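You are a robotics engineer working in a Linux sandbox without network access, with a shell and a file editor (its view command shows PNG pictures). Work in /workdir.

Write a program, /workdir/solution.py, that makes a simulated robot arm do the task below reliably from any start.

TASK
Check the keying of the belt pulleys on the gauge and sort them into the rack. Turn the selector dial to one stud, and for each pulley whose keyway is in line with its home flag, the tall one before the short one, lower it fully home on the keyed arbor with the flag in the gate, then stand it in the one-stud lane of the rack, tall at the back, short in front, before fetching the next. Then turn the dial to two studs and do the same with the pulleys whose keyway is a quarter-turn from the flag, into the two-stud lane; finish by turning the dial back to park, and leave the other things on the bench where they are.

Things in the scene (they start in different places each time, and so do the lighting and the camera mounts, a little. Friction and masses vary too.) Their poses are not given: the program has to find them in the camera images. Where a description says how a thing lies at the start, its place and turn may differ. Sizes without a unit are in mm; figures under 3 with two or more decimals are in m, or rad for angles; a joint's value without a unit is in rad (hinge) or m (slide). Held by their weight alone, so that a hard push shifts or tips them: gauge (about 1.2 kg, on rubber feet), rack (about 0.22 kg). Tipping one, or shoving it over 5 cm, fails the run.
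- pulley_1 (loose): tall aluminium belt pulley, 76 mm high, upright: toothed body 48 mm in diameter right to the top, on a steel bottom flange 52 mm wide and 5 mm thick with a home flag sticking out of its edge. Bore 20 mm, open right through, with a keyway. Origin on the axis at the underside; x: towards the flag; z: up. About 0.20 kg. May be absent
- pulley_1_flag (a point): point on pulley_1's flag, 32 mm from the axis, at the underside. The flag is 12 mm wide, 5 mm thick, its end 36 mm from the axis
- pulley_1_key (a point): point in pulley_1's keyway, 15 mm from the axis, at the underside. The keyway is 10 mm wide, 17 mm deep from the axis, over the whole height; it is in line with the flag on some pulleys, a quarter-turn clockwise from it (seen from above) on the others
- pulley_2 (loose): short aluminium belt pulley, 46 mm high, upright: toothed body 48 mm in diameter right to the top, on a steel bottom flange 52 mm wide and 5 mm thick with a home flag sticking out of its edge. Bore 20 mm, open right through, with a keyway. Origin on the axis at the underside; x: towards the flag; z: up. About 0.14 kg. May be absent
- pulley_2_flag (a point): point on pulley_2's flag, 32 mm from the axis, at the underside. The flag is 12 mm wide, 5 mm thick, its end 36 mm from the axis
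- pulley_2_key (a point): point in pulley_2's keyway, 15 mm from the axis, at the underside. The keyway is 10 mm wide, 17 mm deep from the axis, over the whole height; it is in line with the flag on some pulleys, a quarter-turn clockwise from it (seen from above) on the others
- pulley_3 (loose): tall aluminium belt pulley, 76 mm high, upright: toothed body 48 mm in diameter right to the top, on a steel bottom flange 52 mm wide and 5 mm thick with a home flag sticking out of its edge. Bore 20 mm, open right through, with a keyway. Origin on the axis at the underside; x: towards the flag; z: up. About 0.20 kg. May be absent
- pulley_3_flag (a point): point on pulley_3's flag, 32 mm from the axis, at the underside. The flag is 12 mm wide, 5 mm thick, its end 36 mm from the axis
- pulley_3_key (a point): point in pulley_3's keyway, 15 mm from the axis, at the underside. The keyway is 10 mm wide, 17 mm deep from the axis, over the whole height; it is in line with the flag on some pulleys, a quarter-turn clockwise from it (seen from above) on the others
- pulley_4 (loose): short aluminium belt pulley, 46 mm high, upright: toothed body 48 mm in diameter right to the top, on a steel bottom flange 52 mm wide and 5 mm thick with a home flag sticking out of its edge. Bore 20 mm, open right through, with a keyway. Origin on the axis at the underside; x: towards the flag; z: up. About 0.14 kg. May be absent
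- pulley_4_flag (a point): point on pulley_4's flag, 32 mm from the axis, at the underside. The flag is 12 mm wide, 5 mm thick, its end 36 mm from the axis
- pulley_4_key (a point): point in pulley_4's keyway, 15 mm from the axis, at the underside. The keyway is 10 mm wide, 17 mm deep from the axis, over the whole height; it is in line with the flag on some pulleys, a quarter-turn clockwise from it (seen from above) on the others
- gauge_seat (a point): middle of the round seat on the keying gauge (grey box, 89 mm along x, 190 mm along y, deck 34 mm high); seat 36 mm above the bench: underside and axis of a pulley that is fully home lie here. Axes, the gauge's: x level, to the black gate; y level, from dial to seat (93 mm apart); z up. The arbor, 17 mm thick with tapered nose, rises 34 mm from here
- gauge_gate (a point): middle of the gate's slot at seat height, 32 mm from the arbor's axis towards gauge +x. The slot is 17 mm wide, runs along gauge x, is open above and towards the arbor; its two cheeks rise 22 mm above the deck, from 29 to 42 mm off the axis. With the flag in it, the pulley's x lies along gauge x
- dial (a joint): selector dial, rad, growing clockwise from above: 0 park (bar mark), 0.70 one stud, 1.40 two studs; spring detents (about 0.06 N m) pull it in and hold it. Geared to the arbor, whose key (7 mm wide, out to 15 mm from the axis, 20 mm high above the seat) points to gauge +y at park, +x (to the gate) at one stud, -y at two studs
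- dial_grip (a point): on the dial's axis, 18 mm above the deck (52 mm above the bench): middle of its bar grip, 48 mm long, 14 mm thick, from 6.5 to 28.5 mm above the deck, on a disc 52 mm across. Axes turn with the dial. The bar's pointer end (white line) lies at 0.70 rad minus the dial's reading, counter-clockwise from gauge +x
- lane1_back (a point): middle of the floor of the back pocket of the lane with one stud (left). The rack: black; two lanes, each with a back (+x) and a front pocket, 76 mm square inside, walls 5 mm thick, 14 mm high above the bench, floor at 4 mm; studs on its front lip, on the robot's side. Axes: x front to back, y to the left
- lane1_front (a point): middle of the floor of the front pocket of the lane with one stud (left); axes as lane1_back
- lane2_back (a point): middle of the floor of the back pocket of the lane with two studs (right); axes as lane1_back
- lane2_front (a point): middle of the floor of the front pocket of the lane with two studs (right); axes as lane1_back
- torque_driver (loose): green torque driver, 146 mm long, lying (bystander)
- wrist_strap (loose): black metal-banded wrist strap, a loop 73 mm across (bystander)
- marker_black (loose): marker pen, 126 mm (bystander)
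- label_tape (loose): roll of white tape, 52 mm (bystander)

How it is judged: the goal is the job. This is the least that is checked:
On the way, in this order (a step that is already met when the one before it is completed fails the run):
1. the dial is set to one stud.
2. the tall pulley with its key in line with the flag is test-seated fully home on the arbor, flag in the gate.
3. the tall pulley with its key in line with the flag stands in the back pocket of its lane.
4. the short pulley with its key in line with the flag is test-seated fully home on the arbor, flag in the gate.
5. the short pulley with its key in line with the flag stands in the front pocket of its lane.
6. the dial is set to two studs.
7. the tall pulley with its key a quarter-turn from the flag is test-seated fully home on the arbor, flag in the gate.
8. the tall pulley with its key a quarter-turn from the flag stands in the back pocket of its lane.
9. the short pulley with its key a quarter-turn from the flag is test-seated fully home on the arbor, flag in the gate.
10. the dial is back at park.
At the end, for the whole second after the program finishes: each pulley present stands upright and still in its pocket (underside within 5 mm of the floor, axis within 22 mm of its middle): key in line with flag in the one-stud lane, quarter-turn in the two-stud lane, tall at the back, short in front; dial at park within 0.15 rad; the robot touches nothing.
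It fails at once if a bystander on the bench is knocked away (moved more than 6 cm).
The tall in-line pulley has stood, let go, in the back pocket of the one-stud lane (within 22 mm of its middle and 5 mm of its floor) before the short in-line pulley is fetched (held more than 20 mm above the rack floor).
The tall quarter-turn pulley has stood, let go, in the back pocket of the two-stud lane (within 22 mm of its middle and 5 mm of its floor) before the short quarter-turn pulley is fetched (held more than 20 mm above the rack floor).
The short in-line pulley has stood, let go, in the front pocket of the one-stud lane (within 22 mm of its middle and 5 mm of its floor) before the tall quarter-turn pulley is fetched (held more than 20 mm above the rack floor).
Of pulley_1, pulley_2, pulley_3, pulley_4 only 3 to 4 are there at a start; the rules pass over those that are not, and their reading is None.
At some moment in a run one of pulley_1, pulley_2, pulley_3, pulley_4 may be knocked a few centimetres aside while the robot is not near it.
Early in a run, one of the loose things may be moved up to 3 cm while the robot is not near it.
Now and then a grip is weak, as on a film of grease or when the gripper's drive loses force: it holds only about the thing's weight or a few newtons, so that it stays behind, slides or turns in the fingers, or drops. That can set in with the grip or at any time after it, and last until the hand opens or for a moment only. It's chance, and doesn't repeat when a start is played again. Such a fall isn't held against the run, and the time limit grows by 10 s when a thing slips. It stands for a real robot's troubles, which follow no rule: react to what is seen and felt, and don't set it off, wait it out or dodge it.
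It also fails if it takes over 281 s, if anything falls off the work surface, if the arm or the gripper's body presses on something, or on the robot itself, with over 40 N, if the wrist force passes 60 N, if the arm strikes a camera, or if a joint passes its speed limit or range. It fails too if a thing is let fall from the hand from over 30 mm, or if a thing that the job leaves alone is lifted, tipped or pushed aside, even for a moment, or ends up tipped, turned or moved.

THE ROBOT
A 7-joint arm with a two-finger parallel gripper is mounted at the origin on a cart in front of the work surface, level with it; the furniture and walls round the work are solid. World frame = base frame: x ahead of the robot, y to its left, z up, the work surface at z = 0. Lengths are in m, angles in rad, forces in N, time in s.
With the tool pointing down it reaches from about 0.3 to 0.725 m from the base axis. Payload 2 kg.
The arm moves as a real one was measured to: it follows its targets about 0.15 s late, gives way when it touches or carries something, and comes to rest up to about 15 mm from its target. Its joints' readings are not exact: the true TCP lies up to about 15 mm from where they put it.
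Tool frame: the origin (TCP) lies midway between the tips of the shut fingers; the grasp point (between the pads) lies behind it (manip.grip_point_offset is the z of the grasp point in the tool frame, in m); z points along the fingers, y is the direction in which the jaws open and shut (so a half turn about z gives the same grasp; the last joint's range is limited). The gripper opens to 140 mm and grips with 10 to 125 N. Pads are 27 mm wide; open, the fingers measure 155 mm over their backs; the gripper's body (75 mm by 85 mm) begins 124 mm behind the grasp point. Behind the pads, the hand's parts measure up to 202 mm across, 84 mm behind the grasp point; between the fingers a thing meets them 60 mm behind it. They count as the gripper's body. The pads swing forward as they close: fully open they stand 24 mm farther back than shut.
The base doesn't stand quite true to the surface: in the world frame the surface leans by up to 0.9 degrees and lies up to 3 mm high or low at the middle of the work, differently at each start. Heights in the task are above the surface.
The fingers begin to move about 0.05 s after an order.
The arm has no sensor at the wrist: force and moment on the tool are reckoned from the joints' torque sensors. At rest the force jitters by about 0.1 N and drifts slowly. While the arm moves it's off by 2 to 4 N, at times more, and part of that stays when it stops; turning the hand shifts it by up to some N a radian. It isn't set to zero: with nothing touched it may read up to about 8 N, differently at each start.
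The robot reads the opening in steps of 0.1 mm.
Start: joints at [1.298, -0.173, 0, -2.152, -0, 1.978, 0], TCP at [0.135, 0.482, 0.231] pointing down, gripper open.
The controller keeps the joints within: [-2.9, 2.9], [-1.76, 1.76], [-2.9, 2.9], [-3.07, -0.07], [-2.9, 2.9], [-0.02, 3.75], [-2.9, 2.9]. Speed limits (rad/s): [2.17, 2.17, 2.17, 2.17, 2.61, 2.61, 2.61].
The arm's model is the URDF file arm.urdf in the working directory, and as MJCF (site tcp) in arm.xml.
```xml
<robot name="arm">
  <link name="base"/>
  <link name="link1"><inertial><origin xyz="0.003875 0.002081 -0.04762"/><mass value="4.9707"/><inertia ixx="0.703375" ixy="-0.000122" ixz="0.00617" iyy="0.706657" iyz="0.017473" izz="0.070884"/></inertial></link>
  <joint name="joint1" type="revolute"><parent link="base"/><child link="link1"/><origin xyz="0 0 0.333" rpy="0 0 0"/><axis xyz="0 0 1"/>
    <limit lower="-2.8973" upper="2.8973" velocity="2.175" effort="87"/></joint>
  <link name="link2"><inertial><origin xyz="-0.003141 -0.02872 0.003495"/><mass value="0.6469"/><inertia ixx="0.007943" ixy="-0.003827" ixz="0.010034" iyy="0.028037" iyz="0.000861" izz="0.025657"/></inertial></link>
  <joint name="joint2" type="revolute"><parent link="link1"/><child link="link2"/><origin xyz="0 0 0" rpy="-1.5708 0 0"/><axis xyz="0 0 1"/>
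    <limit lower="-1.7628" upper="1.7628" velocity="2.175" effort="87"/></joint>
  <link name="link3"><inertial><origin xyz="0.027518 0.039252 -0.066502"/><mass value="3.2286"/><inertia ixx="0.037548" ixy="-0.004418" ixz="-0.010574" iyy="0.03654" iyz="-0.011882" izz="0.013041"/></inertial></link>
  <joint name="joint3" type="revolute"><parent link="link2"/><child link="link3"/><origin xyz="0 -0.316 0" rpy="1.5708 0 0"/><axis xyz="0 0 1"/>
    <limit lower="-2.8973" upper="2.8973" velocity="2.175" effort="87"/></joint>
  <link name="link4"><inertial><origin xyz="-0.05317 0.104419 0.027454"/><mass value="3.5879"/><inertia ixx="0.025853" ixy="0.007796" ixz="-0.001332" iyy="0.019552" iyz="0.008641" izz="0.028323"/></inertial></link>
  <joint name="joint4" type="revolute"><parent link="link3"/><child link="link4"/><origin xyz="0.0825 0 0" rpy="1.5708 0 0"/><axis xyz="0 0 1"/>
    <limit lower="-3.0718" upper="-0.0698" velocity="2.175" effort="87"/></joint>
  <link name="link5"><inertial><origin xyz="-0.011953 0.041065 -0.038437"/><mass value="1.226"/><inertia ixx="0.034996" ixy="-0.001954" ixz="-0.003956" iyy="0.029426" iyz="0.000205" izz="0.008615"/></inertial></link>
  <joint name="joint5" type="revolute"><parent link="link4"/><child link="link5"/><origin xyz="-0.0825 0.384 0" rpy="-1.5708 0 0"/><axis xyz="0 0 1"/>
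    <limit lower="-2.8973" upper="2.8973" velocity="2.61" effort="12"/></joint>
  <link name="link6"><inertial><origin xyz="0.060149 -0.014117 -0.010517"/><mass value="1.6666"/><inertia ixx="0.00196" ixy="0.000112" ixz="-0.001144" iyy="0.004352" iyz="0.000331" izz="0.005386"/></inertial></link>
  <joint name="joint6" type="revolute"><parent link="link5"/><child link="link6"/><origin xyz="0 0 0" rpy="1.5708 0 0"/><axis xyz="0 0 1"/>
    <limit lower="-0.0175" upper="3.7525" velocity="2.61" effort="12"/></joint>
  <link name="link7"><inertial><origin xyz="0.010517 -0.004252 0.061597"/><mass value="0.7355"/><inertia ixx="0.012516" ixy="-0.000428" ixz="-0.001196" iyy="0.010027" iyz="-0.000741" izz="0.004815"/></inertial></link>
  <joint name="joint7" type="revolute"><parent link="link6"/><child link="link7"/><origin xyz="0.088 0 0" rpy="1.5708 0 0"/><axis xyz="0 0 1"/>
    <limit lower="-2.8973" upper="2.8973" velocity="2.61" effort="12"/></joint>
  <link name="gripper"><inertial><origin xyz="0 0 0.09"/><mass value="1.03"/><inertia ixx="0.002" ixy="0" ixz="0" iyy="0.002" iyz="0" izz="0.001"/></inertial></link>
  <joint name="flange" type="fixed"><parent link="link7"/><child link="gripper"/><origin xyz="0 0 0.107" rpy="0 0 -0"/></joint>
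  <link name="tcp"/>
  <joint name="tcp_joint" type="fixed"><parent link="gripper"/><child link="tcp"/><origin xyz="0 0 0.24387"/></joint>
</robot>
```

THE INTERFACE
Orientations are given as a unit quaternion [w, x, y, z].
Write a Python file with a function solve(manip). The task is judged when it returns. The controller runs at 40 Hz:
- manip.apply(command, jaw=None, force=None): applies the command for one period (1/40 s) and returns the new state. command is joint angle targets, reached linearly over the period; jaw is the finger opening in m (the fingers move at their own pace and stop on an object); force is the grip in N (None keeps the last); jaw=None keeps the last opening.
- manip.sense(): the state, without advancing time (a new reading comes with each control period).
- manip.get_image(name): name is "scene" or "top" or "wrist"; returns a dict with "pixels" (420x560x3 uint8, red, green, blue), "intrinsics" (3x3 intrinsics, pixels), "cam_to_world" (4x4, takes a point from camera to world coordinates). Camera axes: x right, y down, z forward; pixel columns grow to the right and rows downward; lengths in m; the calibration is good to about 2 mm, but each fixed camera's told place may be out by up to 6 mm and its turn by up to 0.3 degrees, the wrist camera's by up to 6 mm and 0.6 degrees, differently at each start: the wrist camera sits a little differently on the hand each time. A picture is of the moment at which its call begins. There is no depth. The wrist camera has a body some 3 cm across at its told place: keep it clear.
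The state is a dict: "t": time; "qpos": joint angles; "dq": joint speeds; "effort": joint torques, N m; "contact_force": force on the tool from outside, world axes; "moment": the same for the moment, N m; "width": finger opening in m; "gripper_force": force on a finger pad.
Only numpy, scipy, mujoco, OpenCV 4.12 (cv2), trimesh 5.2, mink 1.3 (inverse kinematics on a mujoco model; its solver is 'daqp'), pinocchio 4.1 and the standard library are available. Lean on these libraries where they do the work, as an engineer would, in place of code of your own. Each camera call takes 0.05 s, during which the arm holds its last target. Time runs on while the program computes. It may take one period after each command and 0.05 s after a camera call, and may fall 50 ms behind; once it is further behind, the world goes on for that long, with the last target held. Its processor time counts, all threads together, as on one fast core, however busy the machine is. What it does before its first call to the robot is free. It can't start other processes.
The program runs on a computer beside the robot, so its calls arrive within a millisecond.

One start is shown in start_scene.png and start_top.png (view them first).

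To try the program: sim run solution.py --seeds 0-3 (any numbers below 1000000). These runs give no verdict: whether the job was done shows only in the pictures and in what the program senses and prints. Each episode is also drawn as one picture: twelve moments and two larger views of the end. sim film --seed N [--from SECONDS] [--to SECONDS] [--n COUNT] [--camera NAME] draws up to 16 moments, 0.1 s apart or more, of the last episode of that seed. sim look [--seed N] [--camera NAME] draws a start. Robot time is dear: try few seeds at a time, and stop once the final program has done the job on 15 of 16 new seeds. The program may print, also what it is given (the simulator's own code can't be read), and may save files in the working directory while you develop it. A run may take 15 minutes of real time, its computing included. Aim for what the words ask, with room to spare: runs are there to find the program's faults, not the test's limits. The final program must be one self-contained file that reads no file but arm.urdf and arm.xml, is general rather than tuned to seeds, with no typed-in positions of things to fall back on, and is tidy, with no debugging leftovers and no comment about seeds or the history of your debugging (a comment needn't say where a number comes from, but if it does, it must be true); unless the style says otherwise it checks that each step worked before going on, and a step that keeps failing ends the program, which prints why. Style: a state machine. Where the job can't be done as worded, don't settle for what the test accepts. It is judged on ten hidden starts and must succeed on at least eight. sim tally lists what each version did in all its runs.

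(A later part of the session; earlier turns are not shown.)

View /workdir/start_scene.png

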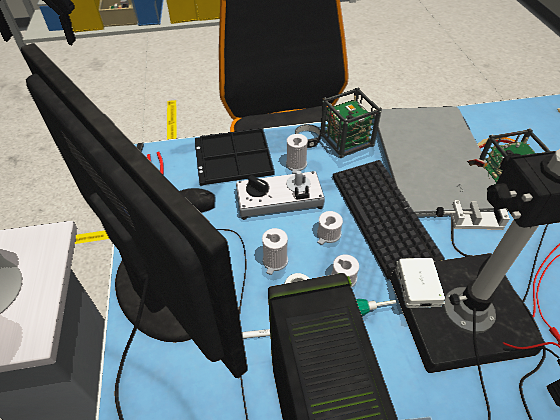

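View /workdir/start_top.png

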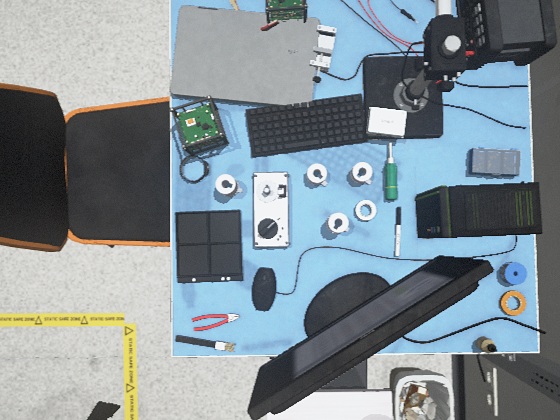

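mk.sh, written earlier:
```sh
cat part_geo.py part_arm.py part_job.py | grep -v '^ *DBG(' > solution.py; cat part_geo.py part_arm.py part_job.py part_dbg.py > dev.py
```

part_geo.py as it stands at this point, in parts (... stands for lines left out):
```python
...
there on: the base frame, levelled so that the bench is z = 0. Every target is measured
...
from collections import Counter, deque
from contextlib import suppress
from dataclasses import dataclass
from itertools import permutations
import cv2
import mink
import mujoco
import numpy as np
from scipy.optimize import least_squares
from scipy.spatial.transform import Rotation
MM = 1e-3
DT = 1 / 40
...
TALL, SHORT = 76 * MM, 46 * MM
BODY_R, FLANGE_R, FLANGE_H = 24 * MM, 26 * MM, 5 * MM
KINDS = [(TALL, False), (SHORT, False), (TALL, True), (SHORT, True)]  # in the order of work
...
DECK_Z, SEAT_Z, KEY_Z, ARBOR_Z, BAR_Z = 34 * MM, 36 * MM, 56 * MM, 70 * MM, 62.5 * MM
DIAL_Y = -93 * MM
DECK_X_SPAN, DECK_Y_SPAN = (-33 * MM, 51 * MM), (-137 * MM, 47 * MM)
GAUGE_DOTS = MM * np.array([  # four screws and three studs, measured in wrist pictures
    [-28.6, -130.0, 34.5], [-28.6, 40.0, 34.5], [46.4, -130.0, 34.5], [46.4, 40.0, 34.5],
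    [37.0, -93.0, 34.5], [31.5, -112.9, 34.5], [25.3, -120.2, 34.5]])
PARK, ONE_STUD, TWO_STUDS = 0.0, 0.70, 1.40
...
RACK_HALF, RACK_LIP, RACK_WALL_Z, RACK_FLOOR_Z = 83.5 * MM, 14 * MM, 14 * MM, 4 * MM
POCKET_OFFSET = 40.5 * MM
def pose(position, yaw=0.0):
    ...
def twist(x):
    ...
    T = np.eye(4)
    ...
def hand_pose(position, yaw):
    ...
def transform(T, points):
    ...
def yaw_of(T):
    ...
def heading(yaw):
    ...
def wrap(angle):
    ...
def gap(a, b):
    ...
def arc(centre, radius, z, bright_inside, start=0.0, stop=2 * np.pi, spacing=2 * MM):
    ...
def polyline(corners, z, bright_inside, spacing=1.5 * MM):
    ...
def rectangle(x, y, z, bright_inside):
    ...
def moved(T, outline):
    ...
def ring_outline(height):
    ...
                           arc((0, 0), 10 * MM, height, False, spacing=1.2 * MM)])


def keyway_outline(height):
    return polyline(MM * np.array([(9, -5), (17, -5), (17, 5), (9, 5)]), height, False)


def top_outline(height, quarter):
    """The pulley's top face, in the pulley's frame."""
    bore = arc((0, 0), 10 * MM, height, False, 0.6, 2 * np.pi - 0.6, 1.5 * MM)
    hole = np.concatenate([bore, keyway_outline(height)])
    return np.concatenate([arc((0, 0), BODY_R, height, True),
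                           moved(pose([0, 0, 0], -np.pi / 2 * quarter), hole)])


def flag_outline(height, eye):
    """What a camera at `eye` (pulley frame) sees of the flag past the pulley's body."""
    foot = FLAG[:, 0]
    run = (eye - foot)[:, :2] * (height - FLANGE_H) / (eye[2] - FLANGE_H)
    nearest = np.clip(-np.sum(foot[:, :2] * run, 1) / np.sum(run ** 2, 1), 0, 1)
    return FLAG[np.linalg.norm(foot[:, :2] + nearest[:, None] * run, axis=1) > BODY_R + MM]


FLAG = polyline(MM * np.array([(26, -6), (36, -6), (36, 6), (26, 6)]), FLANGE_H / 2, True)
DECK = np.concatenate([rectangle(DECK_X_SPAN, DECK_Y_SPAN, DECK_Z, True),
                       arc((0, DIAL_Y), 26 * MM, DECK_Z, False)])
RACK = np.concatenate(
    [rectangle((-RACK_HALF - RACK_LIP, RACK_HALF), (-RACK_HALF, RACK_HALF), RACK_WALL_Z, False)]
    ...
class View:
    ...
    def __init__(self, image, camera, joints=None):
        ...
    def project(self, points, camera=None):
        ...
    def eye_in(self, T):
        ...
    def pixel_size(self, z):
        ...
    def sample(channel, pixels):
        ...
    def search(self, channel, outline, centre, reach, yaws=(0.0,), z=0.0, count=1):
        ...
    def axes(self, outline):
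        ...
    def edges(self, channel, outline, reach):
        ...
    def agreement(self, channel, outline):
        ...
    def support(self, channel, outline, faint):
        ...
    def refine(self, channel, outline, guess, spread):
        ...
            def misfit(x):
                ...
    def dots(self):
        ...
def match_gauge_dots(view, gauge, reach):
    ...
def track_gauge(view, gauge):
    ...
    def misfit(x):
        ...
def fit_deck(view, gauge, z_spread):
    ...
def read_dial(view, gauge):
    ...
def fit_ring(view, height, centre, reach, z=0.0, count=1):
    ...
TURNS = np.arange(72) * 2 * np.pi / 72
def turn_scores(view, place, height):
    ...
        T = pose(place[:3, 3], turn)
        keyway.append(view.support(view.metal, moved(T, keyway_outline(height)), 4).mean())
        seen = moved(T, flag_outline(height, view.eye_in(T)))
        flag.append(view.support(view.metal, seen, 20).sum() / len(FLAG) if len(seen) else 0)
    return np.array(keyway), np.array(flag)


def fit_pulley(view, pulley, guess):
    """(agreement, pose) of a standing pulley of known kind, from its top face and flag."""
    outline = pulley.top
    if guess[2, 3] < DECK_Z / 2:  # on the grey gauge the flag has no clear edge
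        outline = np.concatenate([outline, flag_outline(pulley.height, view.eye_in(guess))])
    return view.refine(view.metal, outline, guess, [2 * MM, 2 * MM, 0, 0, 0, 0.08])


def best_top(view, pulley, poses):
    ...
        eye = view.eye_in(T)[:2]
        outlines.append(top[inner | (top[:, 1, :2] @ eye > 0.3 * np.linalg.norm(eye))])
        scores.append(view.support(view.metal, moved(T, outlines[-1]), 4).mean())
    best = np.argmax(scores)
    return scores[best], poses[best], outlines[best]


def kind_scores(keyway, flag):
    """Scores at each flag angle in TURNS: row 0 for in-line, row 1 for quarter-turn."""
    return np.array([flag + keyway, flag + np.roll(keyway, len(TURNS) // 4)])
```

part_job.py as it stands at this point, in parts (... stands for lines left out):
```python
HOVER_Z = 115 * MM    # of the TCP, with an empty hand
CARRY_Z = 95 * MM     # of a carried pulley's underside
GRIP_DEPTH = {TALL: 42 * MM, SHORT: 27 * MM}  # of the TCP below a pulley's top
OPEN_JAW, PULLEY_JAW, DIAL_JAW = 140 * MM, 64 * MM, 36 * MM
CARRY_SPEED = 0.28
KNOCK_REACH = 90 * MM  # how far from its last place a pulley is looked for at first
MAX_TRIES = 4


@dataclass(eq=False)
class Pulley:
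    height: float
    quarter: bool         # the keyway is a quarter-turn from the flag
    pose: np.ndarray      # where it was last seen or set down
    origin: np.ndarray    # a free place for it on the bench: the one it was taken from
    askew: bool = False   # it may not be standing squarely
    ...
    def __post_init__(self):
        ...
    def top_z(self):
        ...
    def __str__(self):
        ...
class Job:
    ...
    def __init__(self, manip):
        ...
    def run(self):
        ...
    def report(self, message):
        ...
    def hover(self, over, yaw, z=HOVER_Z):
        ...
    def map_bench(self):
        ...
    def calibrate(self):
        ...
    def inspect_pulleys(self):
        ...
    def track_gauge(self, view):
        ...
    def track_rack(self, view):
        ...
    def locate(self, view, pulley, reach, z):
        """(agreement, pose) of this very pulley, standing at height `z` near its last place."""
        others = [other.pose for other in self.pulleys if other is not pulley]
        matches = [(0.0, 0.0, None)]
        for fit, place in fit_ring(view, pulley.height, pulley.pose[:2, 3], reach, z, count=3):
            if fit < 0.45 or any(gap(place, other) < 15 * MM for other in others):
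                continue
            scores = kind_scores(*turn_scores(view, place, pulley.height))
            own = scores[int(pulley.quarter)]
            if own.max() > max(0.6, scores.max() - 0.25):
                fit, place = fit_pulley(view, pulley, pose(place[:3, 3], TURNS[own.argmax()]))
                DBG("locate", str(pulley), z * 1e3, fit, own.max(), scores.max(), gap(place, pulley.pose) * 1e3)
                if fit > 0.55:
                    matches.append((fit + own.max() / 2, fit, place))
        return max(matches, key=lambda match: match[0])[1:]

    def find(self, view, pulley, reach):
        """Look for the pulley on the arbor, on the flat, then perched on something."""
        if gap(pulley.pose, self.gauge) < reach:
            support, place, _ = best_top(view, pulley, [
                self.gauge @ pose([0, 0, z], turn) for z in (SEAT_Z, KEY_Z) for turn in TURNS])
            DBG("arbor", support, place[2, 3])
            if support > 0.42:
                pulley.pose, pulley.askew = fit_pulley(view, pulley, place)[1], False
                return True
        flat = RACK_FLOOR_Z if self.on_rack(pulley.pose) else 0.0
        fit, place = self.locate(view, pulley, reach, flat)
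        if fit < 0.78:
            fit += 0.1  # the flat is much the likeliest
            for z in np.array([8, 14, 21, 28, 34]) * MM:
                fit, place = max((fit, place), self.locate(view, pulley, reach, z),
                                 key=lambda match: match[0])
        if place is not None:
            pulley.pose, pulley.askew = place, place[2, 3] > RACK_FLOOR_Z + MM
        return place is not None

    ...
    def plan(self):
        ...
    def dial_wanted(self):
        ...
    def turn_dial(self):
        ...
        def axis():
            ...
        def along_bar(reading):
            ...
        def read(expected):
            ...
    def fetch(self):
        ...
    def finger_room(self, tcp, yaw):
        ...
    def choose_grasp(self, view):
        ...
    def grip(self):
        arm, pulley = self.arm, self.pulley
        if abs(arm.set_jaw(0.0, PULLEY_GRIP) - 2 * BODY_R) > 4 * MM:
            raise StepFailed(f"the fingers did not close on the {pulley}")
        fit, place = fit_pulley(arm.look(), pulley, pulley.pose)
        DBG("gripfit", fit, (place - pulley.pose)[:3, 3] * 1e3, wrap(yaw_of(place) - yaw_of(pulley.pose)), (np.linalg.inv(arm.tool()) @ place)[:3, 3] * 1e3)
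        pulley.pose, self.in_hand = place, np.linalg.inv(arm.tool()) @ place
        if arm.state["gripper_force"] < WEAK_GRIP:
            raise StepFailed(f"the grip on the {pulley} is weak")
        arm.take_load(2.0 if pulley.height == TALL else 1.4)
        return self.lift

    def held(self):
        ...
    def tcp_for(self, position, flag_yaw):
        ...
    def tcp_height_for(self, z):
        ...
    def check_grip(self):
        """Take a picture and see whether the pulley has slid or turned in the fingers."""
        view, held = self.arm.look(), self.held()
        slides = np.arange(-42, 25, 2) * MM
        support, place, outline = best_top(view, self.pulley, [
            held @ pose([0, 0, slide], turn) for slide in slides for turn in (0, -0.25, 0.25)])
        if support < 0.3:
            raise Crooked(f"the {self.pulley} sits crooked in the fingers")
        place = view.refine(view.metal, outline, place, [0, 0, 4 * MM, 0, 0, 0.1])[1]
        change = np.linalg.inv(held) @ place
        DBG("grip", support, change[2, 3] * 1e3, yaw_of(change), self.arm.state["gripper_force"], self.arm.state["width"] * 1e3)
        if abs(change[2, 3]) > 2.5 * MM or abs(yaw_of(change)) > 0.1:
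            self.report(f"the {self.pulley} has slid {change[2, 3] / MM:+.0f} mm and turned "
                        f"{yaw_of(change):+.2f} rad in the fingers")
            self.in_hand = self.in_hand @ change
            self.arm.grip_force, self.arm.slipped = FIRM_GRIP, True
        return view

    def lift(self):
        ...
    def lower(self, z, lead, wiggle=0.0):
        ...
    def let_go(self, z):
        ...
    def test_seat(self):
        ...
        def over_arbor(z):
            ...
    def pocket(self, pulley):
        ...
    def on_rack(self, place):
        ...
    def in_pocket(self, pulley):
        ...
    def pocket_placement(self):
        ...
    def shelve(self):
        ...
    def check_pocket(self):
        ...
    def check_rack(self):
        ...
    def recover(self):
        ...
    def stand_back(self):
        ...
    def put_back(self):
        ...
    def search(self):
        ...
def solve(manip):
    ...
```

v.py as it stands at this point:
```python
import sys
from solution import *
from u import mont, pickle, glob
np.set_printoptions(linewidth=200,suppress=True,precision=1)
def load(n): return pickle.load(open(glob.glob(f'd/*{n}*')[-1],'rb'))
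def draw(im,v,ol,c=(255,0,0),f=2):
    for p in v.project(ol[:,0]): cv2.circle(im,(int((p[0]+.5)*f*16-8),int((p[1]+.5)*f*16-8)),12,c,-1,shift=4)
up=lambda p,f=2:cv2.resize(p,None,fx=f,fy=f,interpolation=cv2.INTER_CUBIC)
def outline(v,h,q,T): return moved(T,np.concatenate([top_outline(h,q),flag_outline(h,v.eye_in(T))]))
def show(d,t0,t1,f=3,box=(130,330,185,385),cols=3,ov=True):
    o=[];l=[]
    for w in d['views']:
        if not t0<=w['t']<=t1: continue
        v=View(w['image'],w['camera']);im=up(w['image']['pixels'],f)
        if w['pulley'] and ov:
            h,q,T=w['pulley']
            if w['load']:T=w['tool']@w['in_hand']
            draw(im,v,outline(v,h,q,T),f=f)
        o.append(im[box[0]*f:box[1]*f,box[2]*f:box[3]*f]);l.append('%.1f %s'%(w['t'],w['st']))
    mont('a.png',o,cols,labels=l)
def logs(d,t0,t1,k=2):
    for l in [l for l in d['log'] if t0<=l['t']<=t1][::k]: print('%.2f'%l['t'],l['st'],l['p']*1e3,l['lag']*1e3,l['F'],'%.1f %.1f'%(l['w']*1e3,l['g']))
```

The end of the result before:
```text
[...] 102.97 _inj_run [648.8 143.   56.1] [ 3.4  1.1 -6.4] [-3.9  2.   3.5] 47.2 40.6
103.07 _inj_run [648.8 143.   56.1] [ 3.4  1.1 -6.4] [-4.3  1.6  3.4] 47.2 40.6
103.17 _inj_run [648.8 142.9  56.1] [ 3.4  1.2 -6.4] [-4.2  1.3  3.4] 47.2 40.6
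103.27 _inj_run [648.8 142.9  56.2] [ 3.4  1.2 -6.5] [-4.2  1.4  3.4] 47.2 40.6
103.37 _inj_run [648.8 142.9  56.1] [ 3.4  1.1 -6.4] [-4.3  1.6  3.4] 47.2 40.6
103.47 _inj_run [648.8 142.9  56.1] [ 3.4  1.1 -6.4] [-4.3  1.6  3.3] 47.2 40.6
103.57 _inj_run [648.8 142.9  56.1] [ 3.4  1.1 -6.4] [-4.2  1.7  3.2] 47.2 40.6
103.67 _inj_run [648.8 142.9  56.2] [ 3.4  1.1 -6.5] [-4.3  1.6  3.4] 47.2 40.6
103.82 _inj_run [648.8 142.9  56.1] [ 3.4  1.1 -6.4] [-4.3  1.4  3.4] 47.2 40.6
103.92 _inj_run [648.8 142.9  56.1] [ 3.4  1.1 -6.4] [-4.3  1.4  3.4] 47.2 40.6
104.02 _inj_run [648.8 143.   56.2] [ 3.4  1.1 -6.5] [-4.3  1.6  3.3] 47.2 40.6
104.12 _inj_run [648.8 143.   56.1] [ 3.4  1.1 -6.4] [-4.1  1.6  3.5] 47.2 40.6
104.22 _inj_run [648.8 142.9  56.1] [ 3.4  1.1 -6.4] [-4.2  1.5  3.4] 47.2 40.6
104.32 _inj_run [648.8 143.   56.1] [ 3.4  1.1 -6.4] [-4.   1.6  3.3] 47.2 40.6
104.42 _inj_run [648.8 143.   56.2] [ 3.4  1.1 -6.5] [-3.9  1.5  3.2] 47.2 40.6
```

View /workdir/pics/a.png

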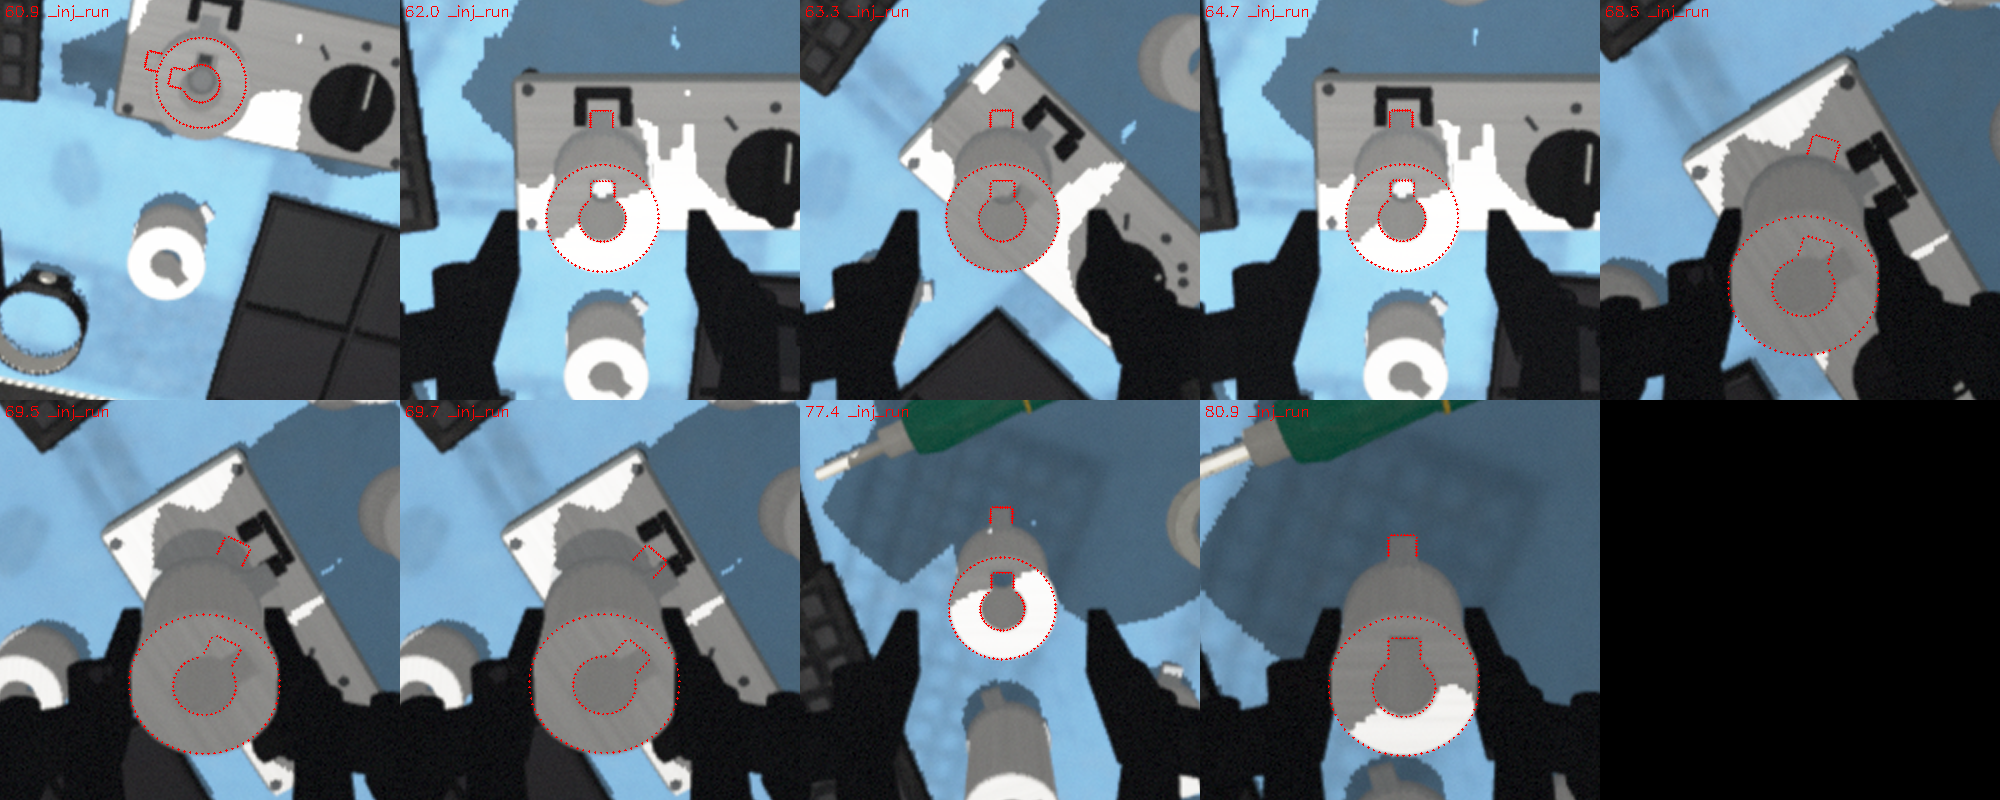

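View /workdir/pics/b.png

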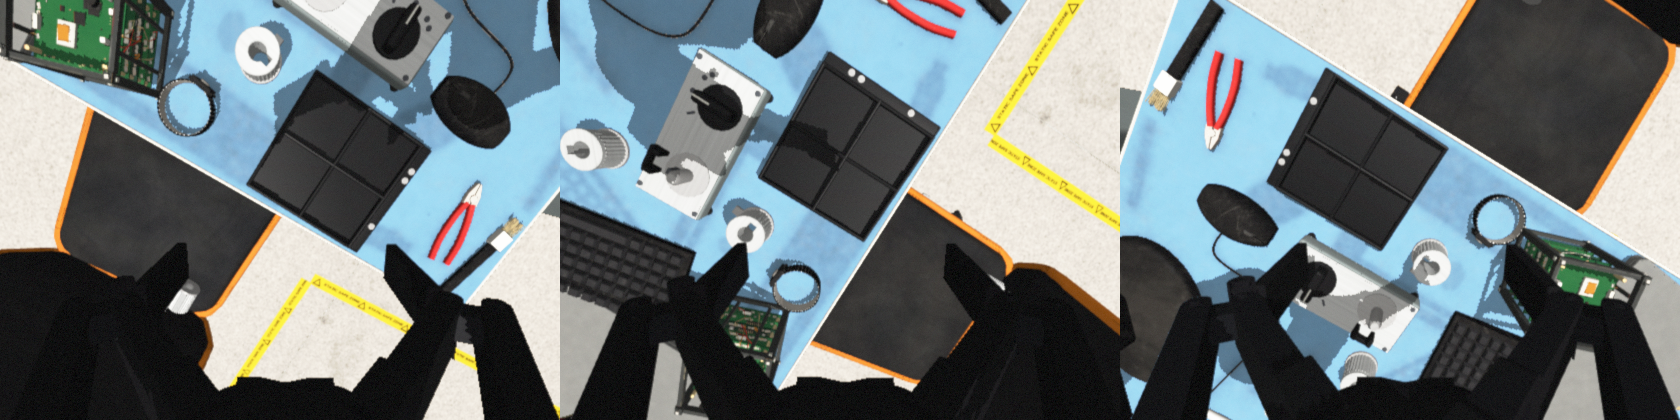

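```bash
cd /workdir; python - <<'E'
def rep(s,a,b):
    assert a in s,a
    return s.replace(a,b)
def between(s,a,b,new):
    i=s.index(a);j=s.index(b,i);return s[:i]+new+s[j:]
s=open('part_geo.py').read()
s=between(s,"def top_outline(","def flag_outline",'''def bore_outline(height):
    return arc((0, 0), 10 * MM, height, False, 0.6, 2 * np.pi - 0.6, 1.5 * MM)


''')
s=between(s,"def fit_pulley(","def kind_scores",'''def kind_scores_PLACEHOLDER''').replace("def kind_scores_PLACEHOLDERdef kind_scores","def kind_scores")
s+='''

@dataclass(eq=False)
class Pulley:
    height: float
    quarter: bool         # the keyway is a quarter-turn from the flag
    pose: np.ndarray      # where it was last seen or set down
    origin: np.ndarray    # a free place for it on the bench: the one it was taken from
    askew: bool = False   # it may not be standing squarely
    tested: bool = False
    racked: bool = False

    def __post_init__(self):
        keying = pose([0, 0, 0], -np.pi / 2 * self.quarter)
        self.rim = arc((0, 0), BODY_R, self.height, True)
        self.bore = moved(keying, bore_outline(self.height))
        self.keyway = moved(keying, keyway_outline(self.height))

    def __str__(self):
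        size = "tall" if self.height == TALL else "short"
        return f"{size} {'quarter-turn' if self.quarter else 'in-line'} pulley"

    @property
    def top_z(self):
        return self.pose[2, 3] + self.height

    def fit(self, view, guess):
        """(agreement, pose) of the standing pulley."""
        if guess[2, 3] > DECK_Z / 2:  # against the grey gauge, flag and keyway are not clear
            return view.refine(view.metal, self.near_ring(view, guess), guess,
                               [MM, MM, 0, 0, 0, 0])
        flag = flag_outline(self.height, view.eye_in(guess))
        return view.refine(view.metal, np.concatenate([self.rim, self.bore, self.keyway, flag]),
                           guess, [2 * MM, 2 * MM, 0, 0, 0, 0.08])

    def near_ring(self, view, T):
        """The bore and the near half of the rim, whose contrast needs no dark background."""
        eye = view.eye_in(T)[:2]
        near = self.rim[:, 1, :2] @ eye > 0.3 * np.linalg.norm(eye)
        return np.concatenate([self.rim[near], self.bore])

    def ring_support(self, view, T):
        return view.support(view.metal, moved(T, self.near_ring(view, T)), 4).mean()

    def keyway_support(self, view, T):
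        """The keyway is darker than the top face, or much brighter where light shows through."""
        keyway = moved(T, self.keyway)
        return np.maximum(view.support(view.metal, keyway, 4),
                          -view.support(view.metal, keyway, 25)).mean()

    def shift_in_grip(self, view, held):
        """(support, slide, turn): how the pulley has moved along and about its axis."""
        start = max((held @ pose([0, 0, slide]) for slide in np.arange(-42, 25, 2) * MM),
                    key=lambda T: self.ring_support(view, T))
        slid = view.refine(view.metal, self.near_ring(view, start), start,
                           [0, 0, 4 * MM, 0, 0, 0])[1]
        turns = np.arange(-15, 16) * 0.03
        scores = np.array([self.keyway_support(view, slid @ pose([0, 0, 0], t)) for t in turns])
        DBG("shift", scores.max(), scores[15], turns[scores.argmax()])
        turned = scores.max() > max(0.55, scores[len(turns) // 2] + 0.2)
        turn = turns[scores > scores.max() - 0.05].mean() if turned else 0.0
        return self.ring_support(view, start), (np.linalg.inv(held) @ slid)[2, 3], turn
'''
open('part_geo.py','w').write(s)

s=open('part_job.py').read()
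s=between(s,"@dataclass(eq=False)","class Job","")
s=s.replace("fit_pulley(view, pulley, pose(","pulley.fit(view, pose(").replace("fit_pulley(arm.look(), pulley, pulley.pose)","pulley.fit(arm.look(), pulley.pose)")
s=between(s,"            support, place, _ = best_top(view, pulley, [","        flat = RACK",'''            place = max([self.gauge @ pose([0, 0, SEAT_Z])]
                        + [self.gauge @ pose([0, 0, KEY_Z], turn) for turn in TURNS],
                        key=lambda T: pulley.ring_support(view, T) + pulley.keyway_support(view, T) / 2)
            DBG("arbor", pulley.ring_support(view, place), place[2, 3])
            if pulley.ring_support(view, place) > 0.45:
                pulley.pose, pulley.askew = pulley.fit(view, place)[1], False
                return True
''')
s=between(s,"        view, held = self.arm.look(), self.held()","            self.arm.grip_force, self.arm.slipped",'''        view = self.arm.look()
        support, slide, turn = self.pulley.shift_in_grip(view, self.held())
        DBG("grip", support, slide * 1e3, turn, self.arm.state["gripper_force"], self.arm.state["width"] * 1e3)
        if support < 0.3:
            raise Crooked(f"the {self.pulley} sits crooked in the fingers")
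        if abs(slide) > 2.5 * MM or abs(turn) > 0.08:
            self.report(f"the {self.pulley} has slid {slide / MM:+.0f} mm and turned "
                        f"{turn:+.2f} rad in the fingers")
            self.in_hand = self.in_hand @ pose([0, 0, slide], turn)
''')
open('part_job.py','w').write(s)
s=open('v.py').read()
s=rep(s,"top_outline(h,q)","(p:=Pulley(h,q,T,T)).rim,p.bore,p.keyway")
open('v.py','w').write(s)
E
sh mk.sh; cat > t8.py <<'E'
from v import *
import time
R=[];A=[]
for f in sorted(glob.glob('d/r_*')):
    d=pickle.load(open(f,'rb'));ih=None;prev=0
    for w in d['views']:
        v=View(w['image'],w['camera'])
        if w['load']:
            if not prev: ih=w['in_hand']
            h,q,T=w['pulley'];p=Pulley(h,q,T,T);held=w['tool']@ih;t=time.time()
            r=p.shift_in_grip(v,held);t=time.time()-t
            e=[p.shift_in_grip(v,held@pose([0,0,s],-a)) for a,s in ((.15,0),(-.15,0),(.28,.012),(-.28,-.012))]
            R.append([*r,*[x[2] for x in e],e[2][1],t])
            if r[2] or abs(r[1])>.002 or r[0]<.55: print(f,round(w['t'],1),w['st'],h,q,'%.2f %.1f %.2f'%(r[0],r[1]*1e3,r[2]))
        elif w['pulley'] and gap(w['tool'],w['gauge'])<.13:
            h,q,T=w['pulley'];p=Pulley(h,q,T,T)
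            pl=max([w['gauge']@pose([0,0,SEAT_Z])]+[w['gauge']@pose([0,0,KEY_Z],t) for t in TURNS],key=lambda T:p.ring_support(v,T)+p.keyway_support(v,T)/2)
            s=p.ring_support(v,pl);A.append(s)
            if s>.3: print('  arbor',f,round(w['t'],1),w['st'],'%.2f %.3f'%(s,pl[2,3]))
        prev=w['load']
R=np.array(R);print(len(R),len(A),'time',R[:,-1].mean())
np.set_printoptions(precision=3)
for k,a in enumerate((.15,-.15,.28,-.28)):
    x=R[:,3+k];print(a,'detected',(x!=0).mean(),np.percentile(x[x!=0],[2,50,98]))
print(np.percentile(R[:,7],[2,50,98]))
E
python t8.py
```

```text
  arbor d/r_53235.pk 60.9 _inj_run 0.72 0.036
  arbor d/r_53235.pk 62.0 _inj_run 0.58 0.036
  arbor d/r_53235.pk 63.3 _inj_run 0.48 0.036
  arbor d/r_53235.pk 64.7 _inj_run 0.57 0.036
  arbor d/r_53235.pk 68.5 _inj_run 0.50 0.036
d/r_53235.pk 151.6 _inj_run 0.076 True 0.70 -33.1 -0.12
d/r_54602.pk 111.7 test_seat 0.046 True 0.92 3.8 0.00
  arbor d/r_54602.pk 114.6 fetch 0.88 0.036
  arbor d/r_54602.pk 118.6 grip 0.72 0.036
125 50 time 0.018726966857910157
0.15 detected 0.936 [0.105 0.15  0.165]
-0.15 detected 0.976 [-0.189 -0.15  -0.126]
0.28 detected 1.0 [0.179 0.27  0.3  ]
-0.28 detected 0.984 [-0.323 -0.285 -0.255]
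[-0.014 -0.013 -0.012]
```

```bash
cd /workdir && cat mk.sh && wc -l solution.py && cat part_geo.py
```

```bash
cd /workdir && cat part_arm.py
```

```bash
cd /workdir && head -c 29000 part_job.py
```

```bash
cd /workdir && tail -c +29001 part_job.py; sim tally
```

```text
cat part_geo.py part_arm.py part_job.py | grep -v '^ *DBG(' > solution.py; cat part_geo.py part_arm.py part_job.py part_dbg.py > dev.py
1180 solution.py
"""Check the keying of the belt pulleys on the gauge and sort them into the rack.

The overhead camera gives a first map of the bench. The wrist camera then calibrates
the arm on the gauge's screws and studs, which also fixes the "bench frame" used from
there on: the base frame, levelled so that the bench is z = 0. Every target is measured
again from just above before it is touched. The job itself is the state machine `Job`.
"""
from collections import Counter, deque
from contextlib import suppress
from dataclasses import dataclass
from itertools import permutations

import cv2
import mink
import mujoco
import numpy as np
from scipy.optimize import least_squares
from scipy.spatial.transform import Rotation

MM = 1e-3
DT = 1 / 40

# Pulleys
TALL, SHORT = 76 * MM, 46 * MM
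BODY_R, FLANGE_R, FLANGE_H = 24 * MM, 26 * MM, 5 * MM
KINDS = [(TALL, False), (SHORT, False), (TALL, True), (SHORT, True)]  # in the order of work

# Gauge; its frame is on the bench below the arbor, with x towards the gate
DECK_Z, SEAT_Z, KEY_Z, ARBOR_Z, BAR_Z = 34 * MM, 36 * MM, 56 * MM, 70 * MM, 62.5 * MM
DIAL_Y = -93 * MM
DECK_X_SPAN, DECK_Y_SPAN = (-33 * MM, 51 * MM), (-137 * MM, 47 * MM)
GAUGE_DOTS = MM * np.array([  # four screws and three studs, measured in wrist pictures
    [-28.6, -130.0, 34.5], [-28.6, 40.0, 34.5], [46.4, -130.0, 34.5], [46.4, 40.0, 34.5],
    [37.0, -93.0, 34.5], [31.5, -112.9, 34.5], [25.3, -120.2, 34.5]])
PARK, ONE_STUD, TWO_STUDS = 0.0, 0.70, 1.40

# Rack; its frame is on the bench where the four pockets meet
RACK_HALF, RACK_LIP, RACK_WALL_Z, RACK_FLOOR_Z = 83.5 * MM, 14 * MM, 14 * MM, 4 * MM
POCKET_OFFSET = 40.5 * MM


# ---------------------------------------------------------------------- geometry

def pose(position, yaw=0.0):
    """Upright 4x4 pose."""
    return twist(np.r_[position, 0, 0, yaw])


def twist(x):
    """4x4 pose from a translation and a rotation vector."""
    T = np.eye(4)
    T[:3, 3] = x[:3]
    T[:3, :3] = Rotation.from_rotvec(x[3:]).as_matrix()
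    return T


def hand_pose(position, yaw):
    """Tool pose pointing down, its x axis at `yaw`. The camera is on the -x side."""
    return pose(position, yaw) @ np.diag([1.0, -1.0, -1.0, 1.0])


def transform(T, points):
    return np.asarray(points) @ T[:3, :3].T + T[:3, 3]


def yaw_of(T):
    return np.arctan2(T[1, 0], T[0, 0])


def heading(yaw):
    return np.array([np.cos(yaw), np.sin(yaw), 0.0])


def wrap(angle):
    return (angle + np.pi) % (2 * np.pi) - np.pi


def gap(a, b):
    """Level distance between two poses."""
    return np.linalg.norm(a[:2, 3] - b[:2, 3])


# ---------------------------------------------------------------------- outlines
# An outline is an array (n, 2, 3): edge points, and unit normals from bright to dark.

def arc(centre, radius, z, bright_inside, start=0.0, stop=2 * np.pi, spacing=2 * MM):
    n = max(4, round((stop - start) * radius / spacing))
    angles = start + (np.arange(n) + 0.5) * (stop - start) / n
    out = np.c_[np.cos(angles), np.sin(angles), np.zeros(n)]
    return np.stack([np.r_[centre, z] + radius * out, out if bright_inside else -out], 1)


def polyline(corners, z, bright_inside, spacing=1.5 * MM):
    """Outline along corners given counter-clockwise, stopping short of each corner."""
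    pieces = []
    for a, b in zip(np.array(corners[:-1]), np.array(corners[1:])):
        length = np.linalg.norm(b - a)
        along = (b - a) / length
        steps = np.linspace(1.2 * MM, length - 1.2 * MM, round(length / spacing))
        points = np.c_[a + steps[:, None] * along, np.full(len(steps), z)]
        normal = np.array([along[1], -along[0], 0]) * (1 if bright_inside else -1)
        pieces.append(np.stack([points, np.broadcast_to(normal, points.shape)], 1))
    return np.concatenate(pieces)


def rectangle(x, y, z, bright_inside):
    corners = [(x[0], y[0]), (x[1], y[0]), (x[1], y[1]), (x[0], y[1]), (x[0], y[0])]
    return polyline(corners, z, bright_inside, spacing=5 * MM)


def moved(T, outline):
    return np.stack([transform(T, outline[:, 0]), outline[:, 1] @ T[:3, :3].T], 1)


def ring_outline(height):
    return np.concatenate([arc((0, 0), BODY_R, height, True),
                           arc((0, 0), 10 * MM, height, False, spacing=1.2 * MM)])


def keyway_outline(height):
    return polyline(MM * np.array([(9, -5), (17, -5), (17, 5), (9, 5)]), height, False)


def bore_outline(height):
    return arc((0, 0), 10 * MM, height, False, 0.6, 2 * np.pi - 0.6, 1.5 * MM)


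def flag_outline(height, eye):
    """What a camera at `eye` (pulley frame) sees of the flag past the pulley's body."""
    foot = FLAG[:, 0]
    run = (eye - foot)[:, :2] * (height - FLANGE_H) / (eye[2] - FLANGE_H)
    nearest = np.clip(-np.sum(foot[:, :2] * run, 1) / np.sum(run ** 2, 1), 0, 1)
    return FLAG[np.linalg.norm(foot[:, :2] + nearest[:, None] * run, axis=1) > BODY_R + MM]


FLAG = polyline(MM * np.array([(26, -6), (36, -6), (36, 6), (26, 6)]), FLANGE_H / 2, True)
DECK = np.concatenate([rectangle(DECK_X_SPAN, DECK_Y_SPAN, DECK_Z, True),
                       arc((0, DIAL_Y), 26 * MM, DECK_Z, False)])
RACK = np.concatenate(
    [rectangle((-RACK_HALF - RACK_LIP, RACK_HALF), (-RACK_HALF, RACK_HALF), RACK_WALL_Z, False)]
    + [arc((-90 * MM, y * MM), 5 * MM, RACK_WALL_Z, True, spacing=3 * MM)
       for y in (40.5, -33.5, -47.5)])


# ---------------------------------------------------------------------- vision

class View:
    """One picture, with the pose of the camera that took it."""

    def __init__(self, image, camera, joints=None):
        self.K, self.camera, self.joints = image["intrinsics"], camera, joints
        rgb = image["pixels"].astype(np.float32)
        red, blue = rgb[..., 0], rgb[..., 2]
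        self.grey = rgb.mean(2)
        self.bench = blue > 1.25 * red + 5
        # The mix of red and blue in which the blue bench is black, lit or shaded.
        mix = np.median(red[self.bench] / (blue - red)[self.bench]) if self.bench.any() else 0
        self.metal = red - min(mix, 1.8) * (blue - red)

    def project(self, points, camera=None):
        camera = self.camera if camera is None else camera
        local = (points - camera[:3, 3]) @ camera[:3, :3]
        return local[..., :2] / local[..., 2:] * np.diag(self.K)[:2] + self.K[:2, 2]

    def eye_in(self, T):
        return transform(np.linalg.inv(T), self.camera[:3, 3])

    def pixel_size(self, z):
        return (self.camera[2, 3] - z) / self.K[0, 0]

    @staticmethod
    def sample(channel, pixels):
        pixels = np.atleast_3d(pixels).astype(np.float32)
        return cv2.remap(channel, pixels, None, cv2.INTER_LINEAR, borderMode=cv2.BORDER_REPLICATE)

    def search(self, channel, outline, centre, reach, yaws=(0.0,), z=0.0, count=1):
        """Best (score, pose) matches of a level outline within `reach` of `centre`.

        Only the direction of the brightness gradient counts, so shade does no harm.
        """
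        plane = z + outline[0, 0, 2]
        step = self.pixel_size(plane)
        size = int(np.linalg.norm(outline[:, 0, :2], axis=1).max() / step) + 2
        half = int(reach / step) + 1
        axis = step * np.arange(-half - size, half + size + 1)
        x, y = np.meshgrid(centre[0] + axis, centre[1] + axis)
        plan = self.sample(channel, self.project(np.dstack([x, y, np.full_like(x, plane)])))
        plan = cv2.GaussianBlur(plan, (0, 0), 0.7)
        fall = -np.dstack(np.gradient(plan)[::-1])
        fall /= np.linalg.norm(fall, axis=2, keepdims=True) + 2.5

        scores = []
        for yaw in yaws:
            turned = moved(pose([0, 0, 0], yaw), outline)
            cells = np.round(turned[:, 0, :2] / step).astype(int) + size
            kernel = np.zeros((2 * size + 1, 2 * size + 1, 2), np.float32)
            np.add.at(kernel, (cells[:, 1], cells[:, 0]), turned[:, 1, :2] / len(outline))
            scores.append(cv2.matchTemplate(fall, kernel, cv2.TM_CCORR))
        best, best_yaw = np.max(scores, 0), np.argmax(scores, 0)

        matches = []
        for _ in range(count):
            row, col = np.unravel_index(best.argmax(), best.shape)
            where = [centre[0] + (col - half) * step, centre[1] + (row - half) * step, z]
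            matches.append((best[row, col], pose(where, yaws[best_yaw[row, col]])))
            cv2.circle(best, (int(col), int(row)), int(30 * MM / step), -1, -1)
        return matches

    def axes(self, outline):
        """Pixels of a placed outline, and its normals and tangents in the picture."""
        pixels = self.project(outline[:, 0])
        tangent = self.project(outline[:, 0] + MM * np.cross([0, 0, 1], outline[:, 1])) - pixels
        tangent /= np.linalg.norm(tangent, axis=1, keepdims=True)
        return pixels, np.c_[-tangent[:, 1], tangent[:, 0]], tangent

    def edges(self, channel, outline, reach):
        """Nearest matching edge for each point of a placed outline.

        Returns pixels, pixel normals and the edge's offset along them (nan if none).
        """
        pixels, normal, tangent = self.axes(outline)
        offsets = np.arange(-reach - 1.5, reach + 1.6, 0.25)
        line = pixels[:, None] + offsets[:, None] * normal[:, None]
        profile = np.mean([self.sample(channel, line + k * tangent[:, None]) for k in (-1, 0, 1)], 0)
        fall = -np.gradient(cv2.GaussianBlur(profile, (9, 1), 2), 0.25, axis=1)
        peak = (fall > 2) & (fall >= np.roll(fall, 1, 1)) & (fall >= np.roll(fall, -1, 1))
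        merit = np.where(peak & (abs(offsets) <= reach),
                         np.sqrt(abs(fall)) * np.exp(-(offsets / reach) ** 2), 0)
        return pixels, normal, np.where(merit.any(1), offsets[merit.argmax(1)], np.nan)

    def agreement(self, channel, outline):
        """Share of a placed outline that lies on an edge of the picture."""
        if len(outline) == 0:
            return 0.0
        offset = self.edges(channel, outline, 2.0)[2]
        return np.nansum(np.exp(-(offset / 1.2) ** 2)) / len(outline)

    def support(self, channel, outline, faint):
        """Like `agreement`, but signed, so that noise and stray edges average to nothing.

        Brightness steps well under `faint` count for little.
        """
        pixels, normal, tangent = self.axes(outline)
        steps = np.array([-1.5, -0.75, 0.75, 1.5])[:, None]
        fall, drift = (self.sample(channel, pixels[:, None] + steps * axis[:, None])
                       @ [0.5, 0.5, -0.5, -0.5] for axis in (normal, tangent))
        return fall / (np.hypot(fall, 2 * drift) + faint)

    def refine(self, channel, outline, guess, spread):
        """Fit a pose to the edges; `spread` is the guess's standard error, axis by axis."""
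        spread = np.asarray(spread)
        x = np.zeros(6)
        for reach in (4.0, 2.5, 1.5):
            pixels, normal, offset = self.edges(
                channel, moved(guess @ twist(x * spread), outline), reach)
            seen = np.isfinite(offset)
            target = pixels[seen] + offset[seen, None] * normal[seen]

            def misfit(x):
                fitted = self.project(transform(guess @ twist(x * spread), outline[seen, 0]))
                return np.r_[np.sum((fitted - target) * normal[seen], 1), 0.5 * x]

            x = least_squares(misfit, x, loss="soft_l1", f_scale=0.4, max_nfev=8).x
        fitted = guess @ twist(x * spread)
        return self.agreement(channel, moved(fitted, outline)), fitted

    def dots(self):
        """Pixel centres of the small, round, dark spots."""
        disc = cv2.getStructuringElement(cv2.MORPH_ELLIPSE, (13, 13))
        ground = cv2.morphologyEx(self.grey, cv2.MORPH_CLOSE, disc)
        dark = (1 - self.grey / np.maximum(ground, 1)) * (ground > 70)
        centres = []
        for level in (0.2, 0.35):
            _, labels, boxes, _ = cv2.connectedComponentsWithStats(
                np.uint8(dark > level), connectivity=4)
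            for label, (x, y, w, h, area) in enumerate(boxes):
                if 9 <= area <= 90 and max(w, h) <= 1.5 * min(w, h) and area > 0.6 * w * h:
                    box = np.s_[y:y + h, x:x + w]
                    weight = np.minimum(dark[box] - level, 0.2) * (labels[box] == label)
                    rows, cols = np.mgrid[box]
                    centre = np.average([cols.ravel(), rows.ravel()], 1, weight.ravel())
                    if all(abs(centre - other).max() > 2 for other in centres):
                        centres.append(centre)
        return np.reshape(centres, (-1, 2))


def match_gauge_dots(view, gauge, reach):
    """Gauge dots (points, pixels) seen within `reach` pixels of where they are expected."""
    expected, dots = view.project(transform(gauge, GAUGE_DOTS)), view.dots()
    offsets = dots[None] - expected[:, None]
    best = GAUGE_DOTS[:0], dots[:0]
    for shift in offsets[np.linalg.norm(offsets, axis=2) < reach]:
        distance = np.linalg.norm(offsets - shift, axis=2)
        near = distance.min(1) < 2.5
        if near.sum() > len(best[0]):
            best = GAUGE_DOTS[near], dots[distance.argmin(1)[near]]
    return best


def track_gauge(view, gauge):
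    """The gauge's pose from its dots; None if neither they nor its outline confirm one."""
    points, pixels = match_gauge_dots(view, gauge, 8)
    if len(points) < 4:
        fit, outlined = fit_deck(view, gauge, z_spread=MM)
        points, pixels = match_gauge_dots(view, outlined, 5)
        if len(points) < 3:
            return gauge if fit > 0.45 and gap(outlined, gauge) < 3 * MM else None
        gauge = outlined
    spread = np.array([2 * MM, 2 * MM, 0.3 * MM, 0, 0, 0.01])

    def misfit(x):
        fitted = view.project(transform(gauge @ twist(x * spread), points))
        return np.r_[(fitted - pixels).ravel(), 0.15 * x]

    return gauge @ twist(least_squares(misfit, np.zeros(6), loss="soft_l1", f_scale=0.2).x * spread)


def fit_deck(view, gauge, z_spread):
    """(agreement, pose) of the gauge from the outline of its deck and dial."""
    yaws = yaw_of(gauge) + np.arange(-4, 5) * 0.03
    guess = view.search(view.metal, DECK, gauge[:2, 3], 40 * MM, yaws, gauge[2, 3])[0][1]
    return view.refine(view.metal, DECK, guess, [3 * MM, 3 * MM, z_spread, 0, 0, 0.03])


def read_dial(view, gauge):
    """The dial's reading from its white line, or None if the line is not seen."""
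    readings = np.arange(-0.5, 1.9, 0.01)
    along = np.exp(1j * (ONE_STUD - readings))[:, None]
    strips = []
    for side in (0, -3.5 * MM, 3.5 * MM):
        spot = along * (np.linspace(8, 20, 10) * MM + 1j * side) + 1j * DIAL_Y
        points = transform(gauge, np.dstack([spot.real, spot.imag, np.full(spot.shape, BAR_Z)]))
        strips.append(view.sample(view.grey, view.project(points)))
    ridge = np.clip(strips[0] - np.maximum(strips[1], strips[2]), -20, 120).mean(1)
    return np.mean(readings[ridge > 0.8 * ridge.max()]) if ridge.max() > 12 else None


def fit_ring(view, height, centre, reach, z=0.0, count=1):
    """(agreement, pose) of each likely top face; the poses' yaw means nothing."""
    ring = ring_outline(height)
    return [view.refine(view.metal, ring, guess, [3 * MM, 3 * MM, 0, 0, 0, 0])
            for _, guess in view.search(view.metal, ring, centre, reach, z=z, count=count)]


TURNS = np.arange(72) * 2 * np.pi / 72


def turn_scores(view, place, height):
    """How well the keyway, and the flag, fit the picture at each of TURNS."""
    keyway, flag = [], []
    for turn in TURNS:
        T = pose(place[:3, 3], turn)
        keyway.append(view.support(view.metal, moved(T, keyway_outline(height)), 4).mean())
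        seen = moved(T, flag_outline(height, view.eye_in(T)))
        flag.append(view.support(view.metal, seen, 20).sum() / len(FLAG) if len(seen) else 0)
    return np.array(keyway), np.array(flag)


def kind_scores(keyway, flag):
    """Scores at each flag angle in TURNS: row 0 for in-line, row 1 for quarter-turn."""
    return np.array([flag + keyway, flag + np.roll(keyway, len(TURNS) // 4)])


@dataclass(eq=False)
class Pulley:
    height: float
    quarter: bool         # the keyway is a quarter-turn from the flag
    pose: np.ndarray      # where it was last seen or set down
    origin: np.ndarray    # a free place for it on the bench: the one it was taken from
    askew: bool = False   # it may not be standing squarely
    tested: bool = False
    racked: bool = False

    def __post_init__(self):
        keying = pose([0, 0, 0], -np.pi / 2 * self.quarter)
        self.rim = arc((0, 0), BODY_R, self.height, True)
        self.bore = moved(keying, bore_outline(self.height))
        self.keyway = moved(keying, keyway_outline(self.height))

    def __str__(self):
        size = "tall" if self.height == TALL else "short"
        return f"{size} {'quarter-turn' if self.quarter else 'in-line'} pulley"

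    @property
    def top_z(self):
        return self.pose[2, 3] + self.height

    def fit(self, view, guess):
        """(agreement, pose) of the standing pulley."""
        if guess[2, 3] > DECK_Z / 2:  # against the grey gauge, flag and keyway are not clear
            return view.refine(view.metal, self.near_ring(view, guess), guess,
                               [MM, MM, 0, 0, 0, 0])
        flag = flag_outline(self.height, view.eye_in(guess))
        return view.refine(view.metal, np.concatenate([self.rim, self.bore, self.keyway, flag]),
                           guess, [2 * MM, 2 * MM, 0, 0, 0, 0.08])

    def near_ring(self, view, T):
        """The bore and the near half of the rim, whose contrast needs no dark background."""
        eye = view.eye_in(T)[:2]
        near = self.rim[:, 1, :2] @ eye > 0.3 * np.linalg.norm(eye)
        return np.concatenate([self.rim[near], self.bore])

    def ring_support(self, view, T):
        return view.support(view.metal, moved(T, self.near_ring(view, T)), 4).mean()

    def keyway_support(self, view, T):
        """The keyway is darker than the top face, or much brighter where light shows through."""
        keyway = moved(T, self.keyway)
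        return np.maximum(view.support(view.metal, keyway, 4),
                          -view.support(view.metal, keyway, 25)).mean()

    def shift_in_grip(self, view, held):
        """(support, slide, turn): how the pulley has moved along and about its axis."""
        start = max((held @ pose([0, 0, slide]) for slide in np.arange(-42, 25, 2) * MM),
                    key=lambda T: self.ring_support(view, T))
        slid = view.refine(view.metal, self.near_ring(view, start), start,
                           [0, 0, 4 * MM, 0, 0, 0])[1]
        turns = np.arange(-15, 16) * 0.03
        scores = np.array([self.keyway_support(view, slid @ pose([0, 0, 0], t)) for t in turns])
        DBG("shift", scores.max(), scores[15], turns[scores.argmax()])
        turned = scores.max() > max(0.55, scores[len(turns) // 2] + 0.2)
        turn = turns[scores > scores.max() - 0.05].mean() if turned else 0.0
        return self.ring_support(view, start), (np.linalg.inv(held) @ slid)[2, 3], turn
```

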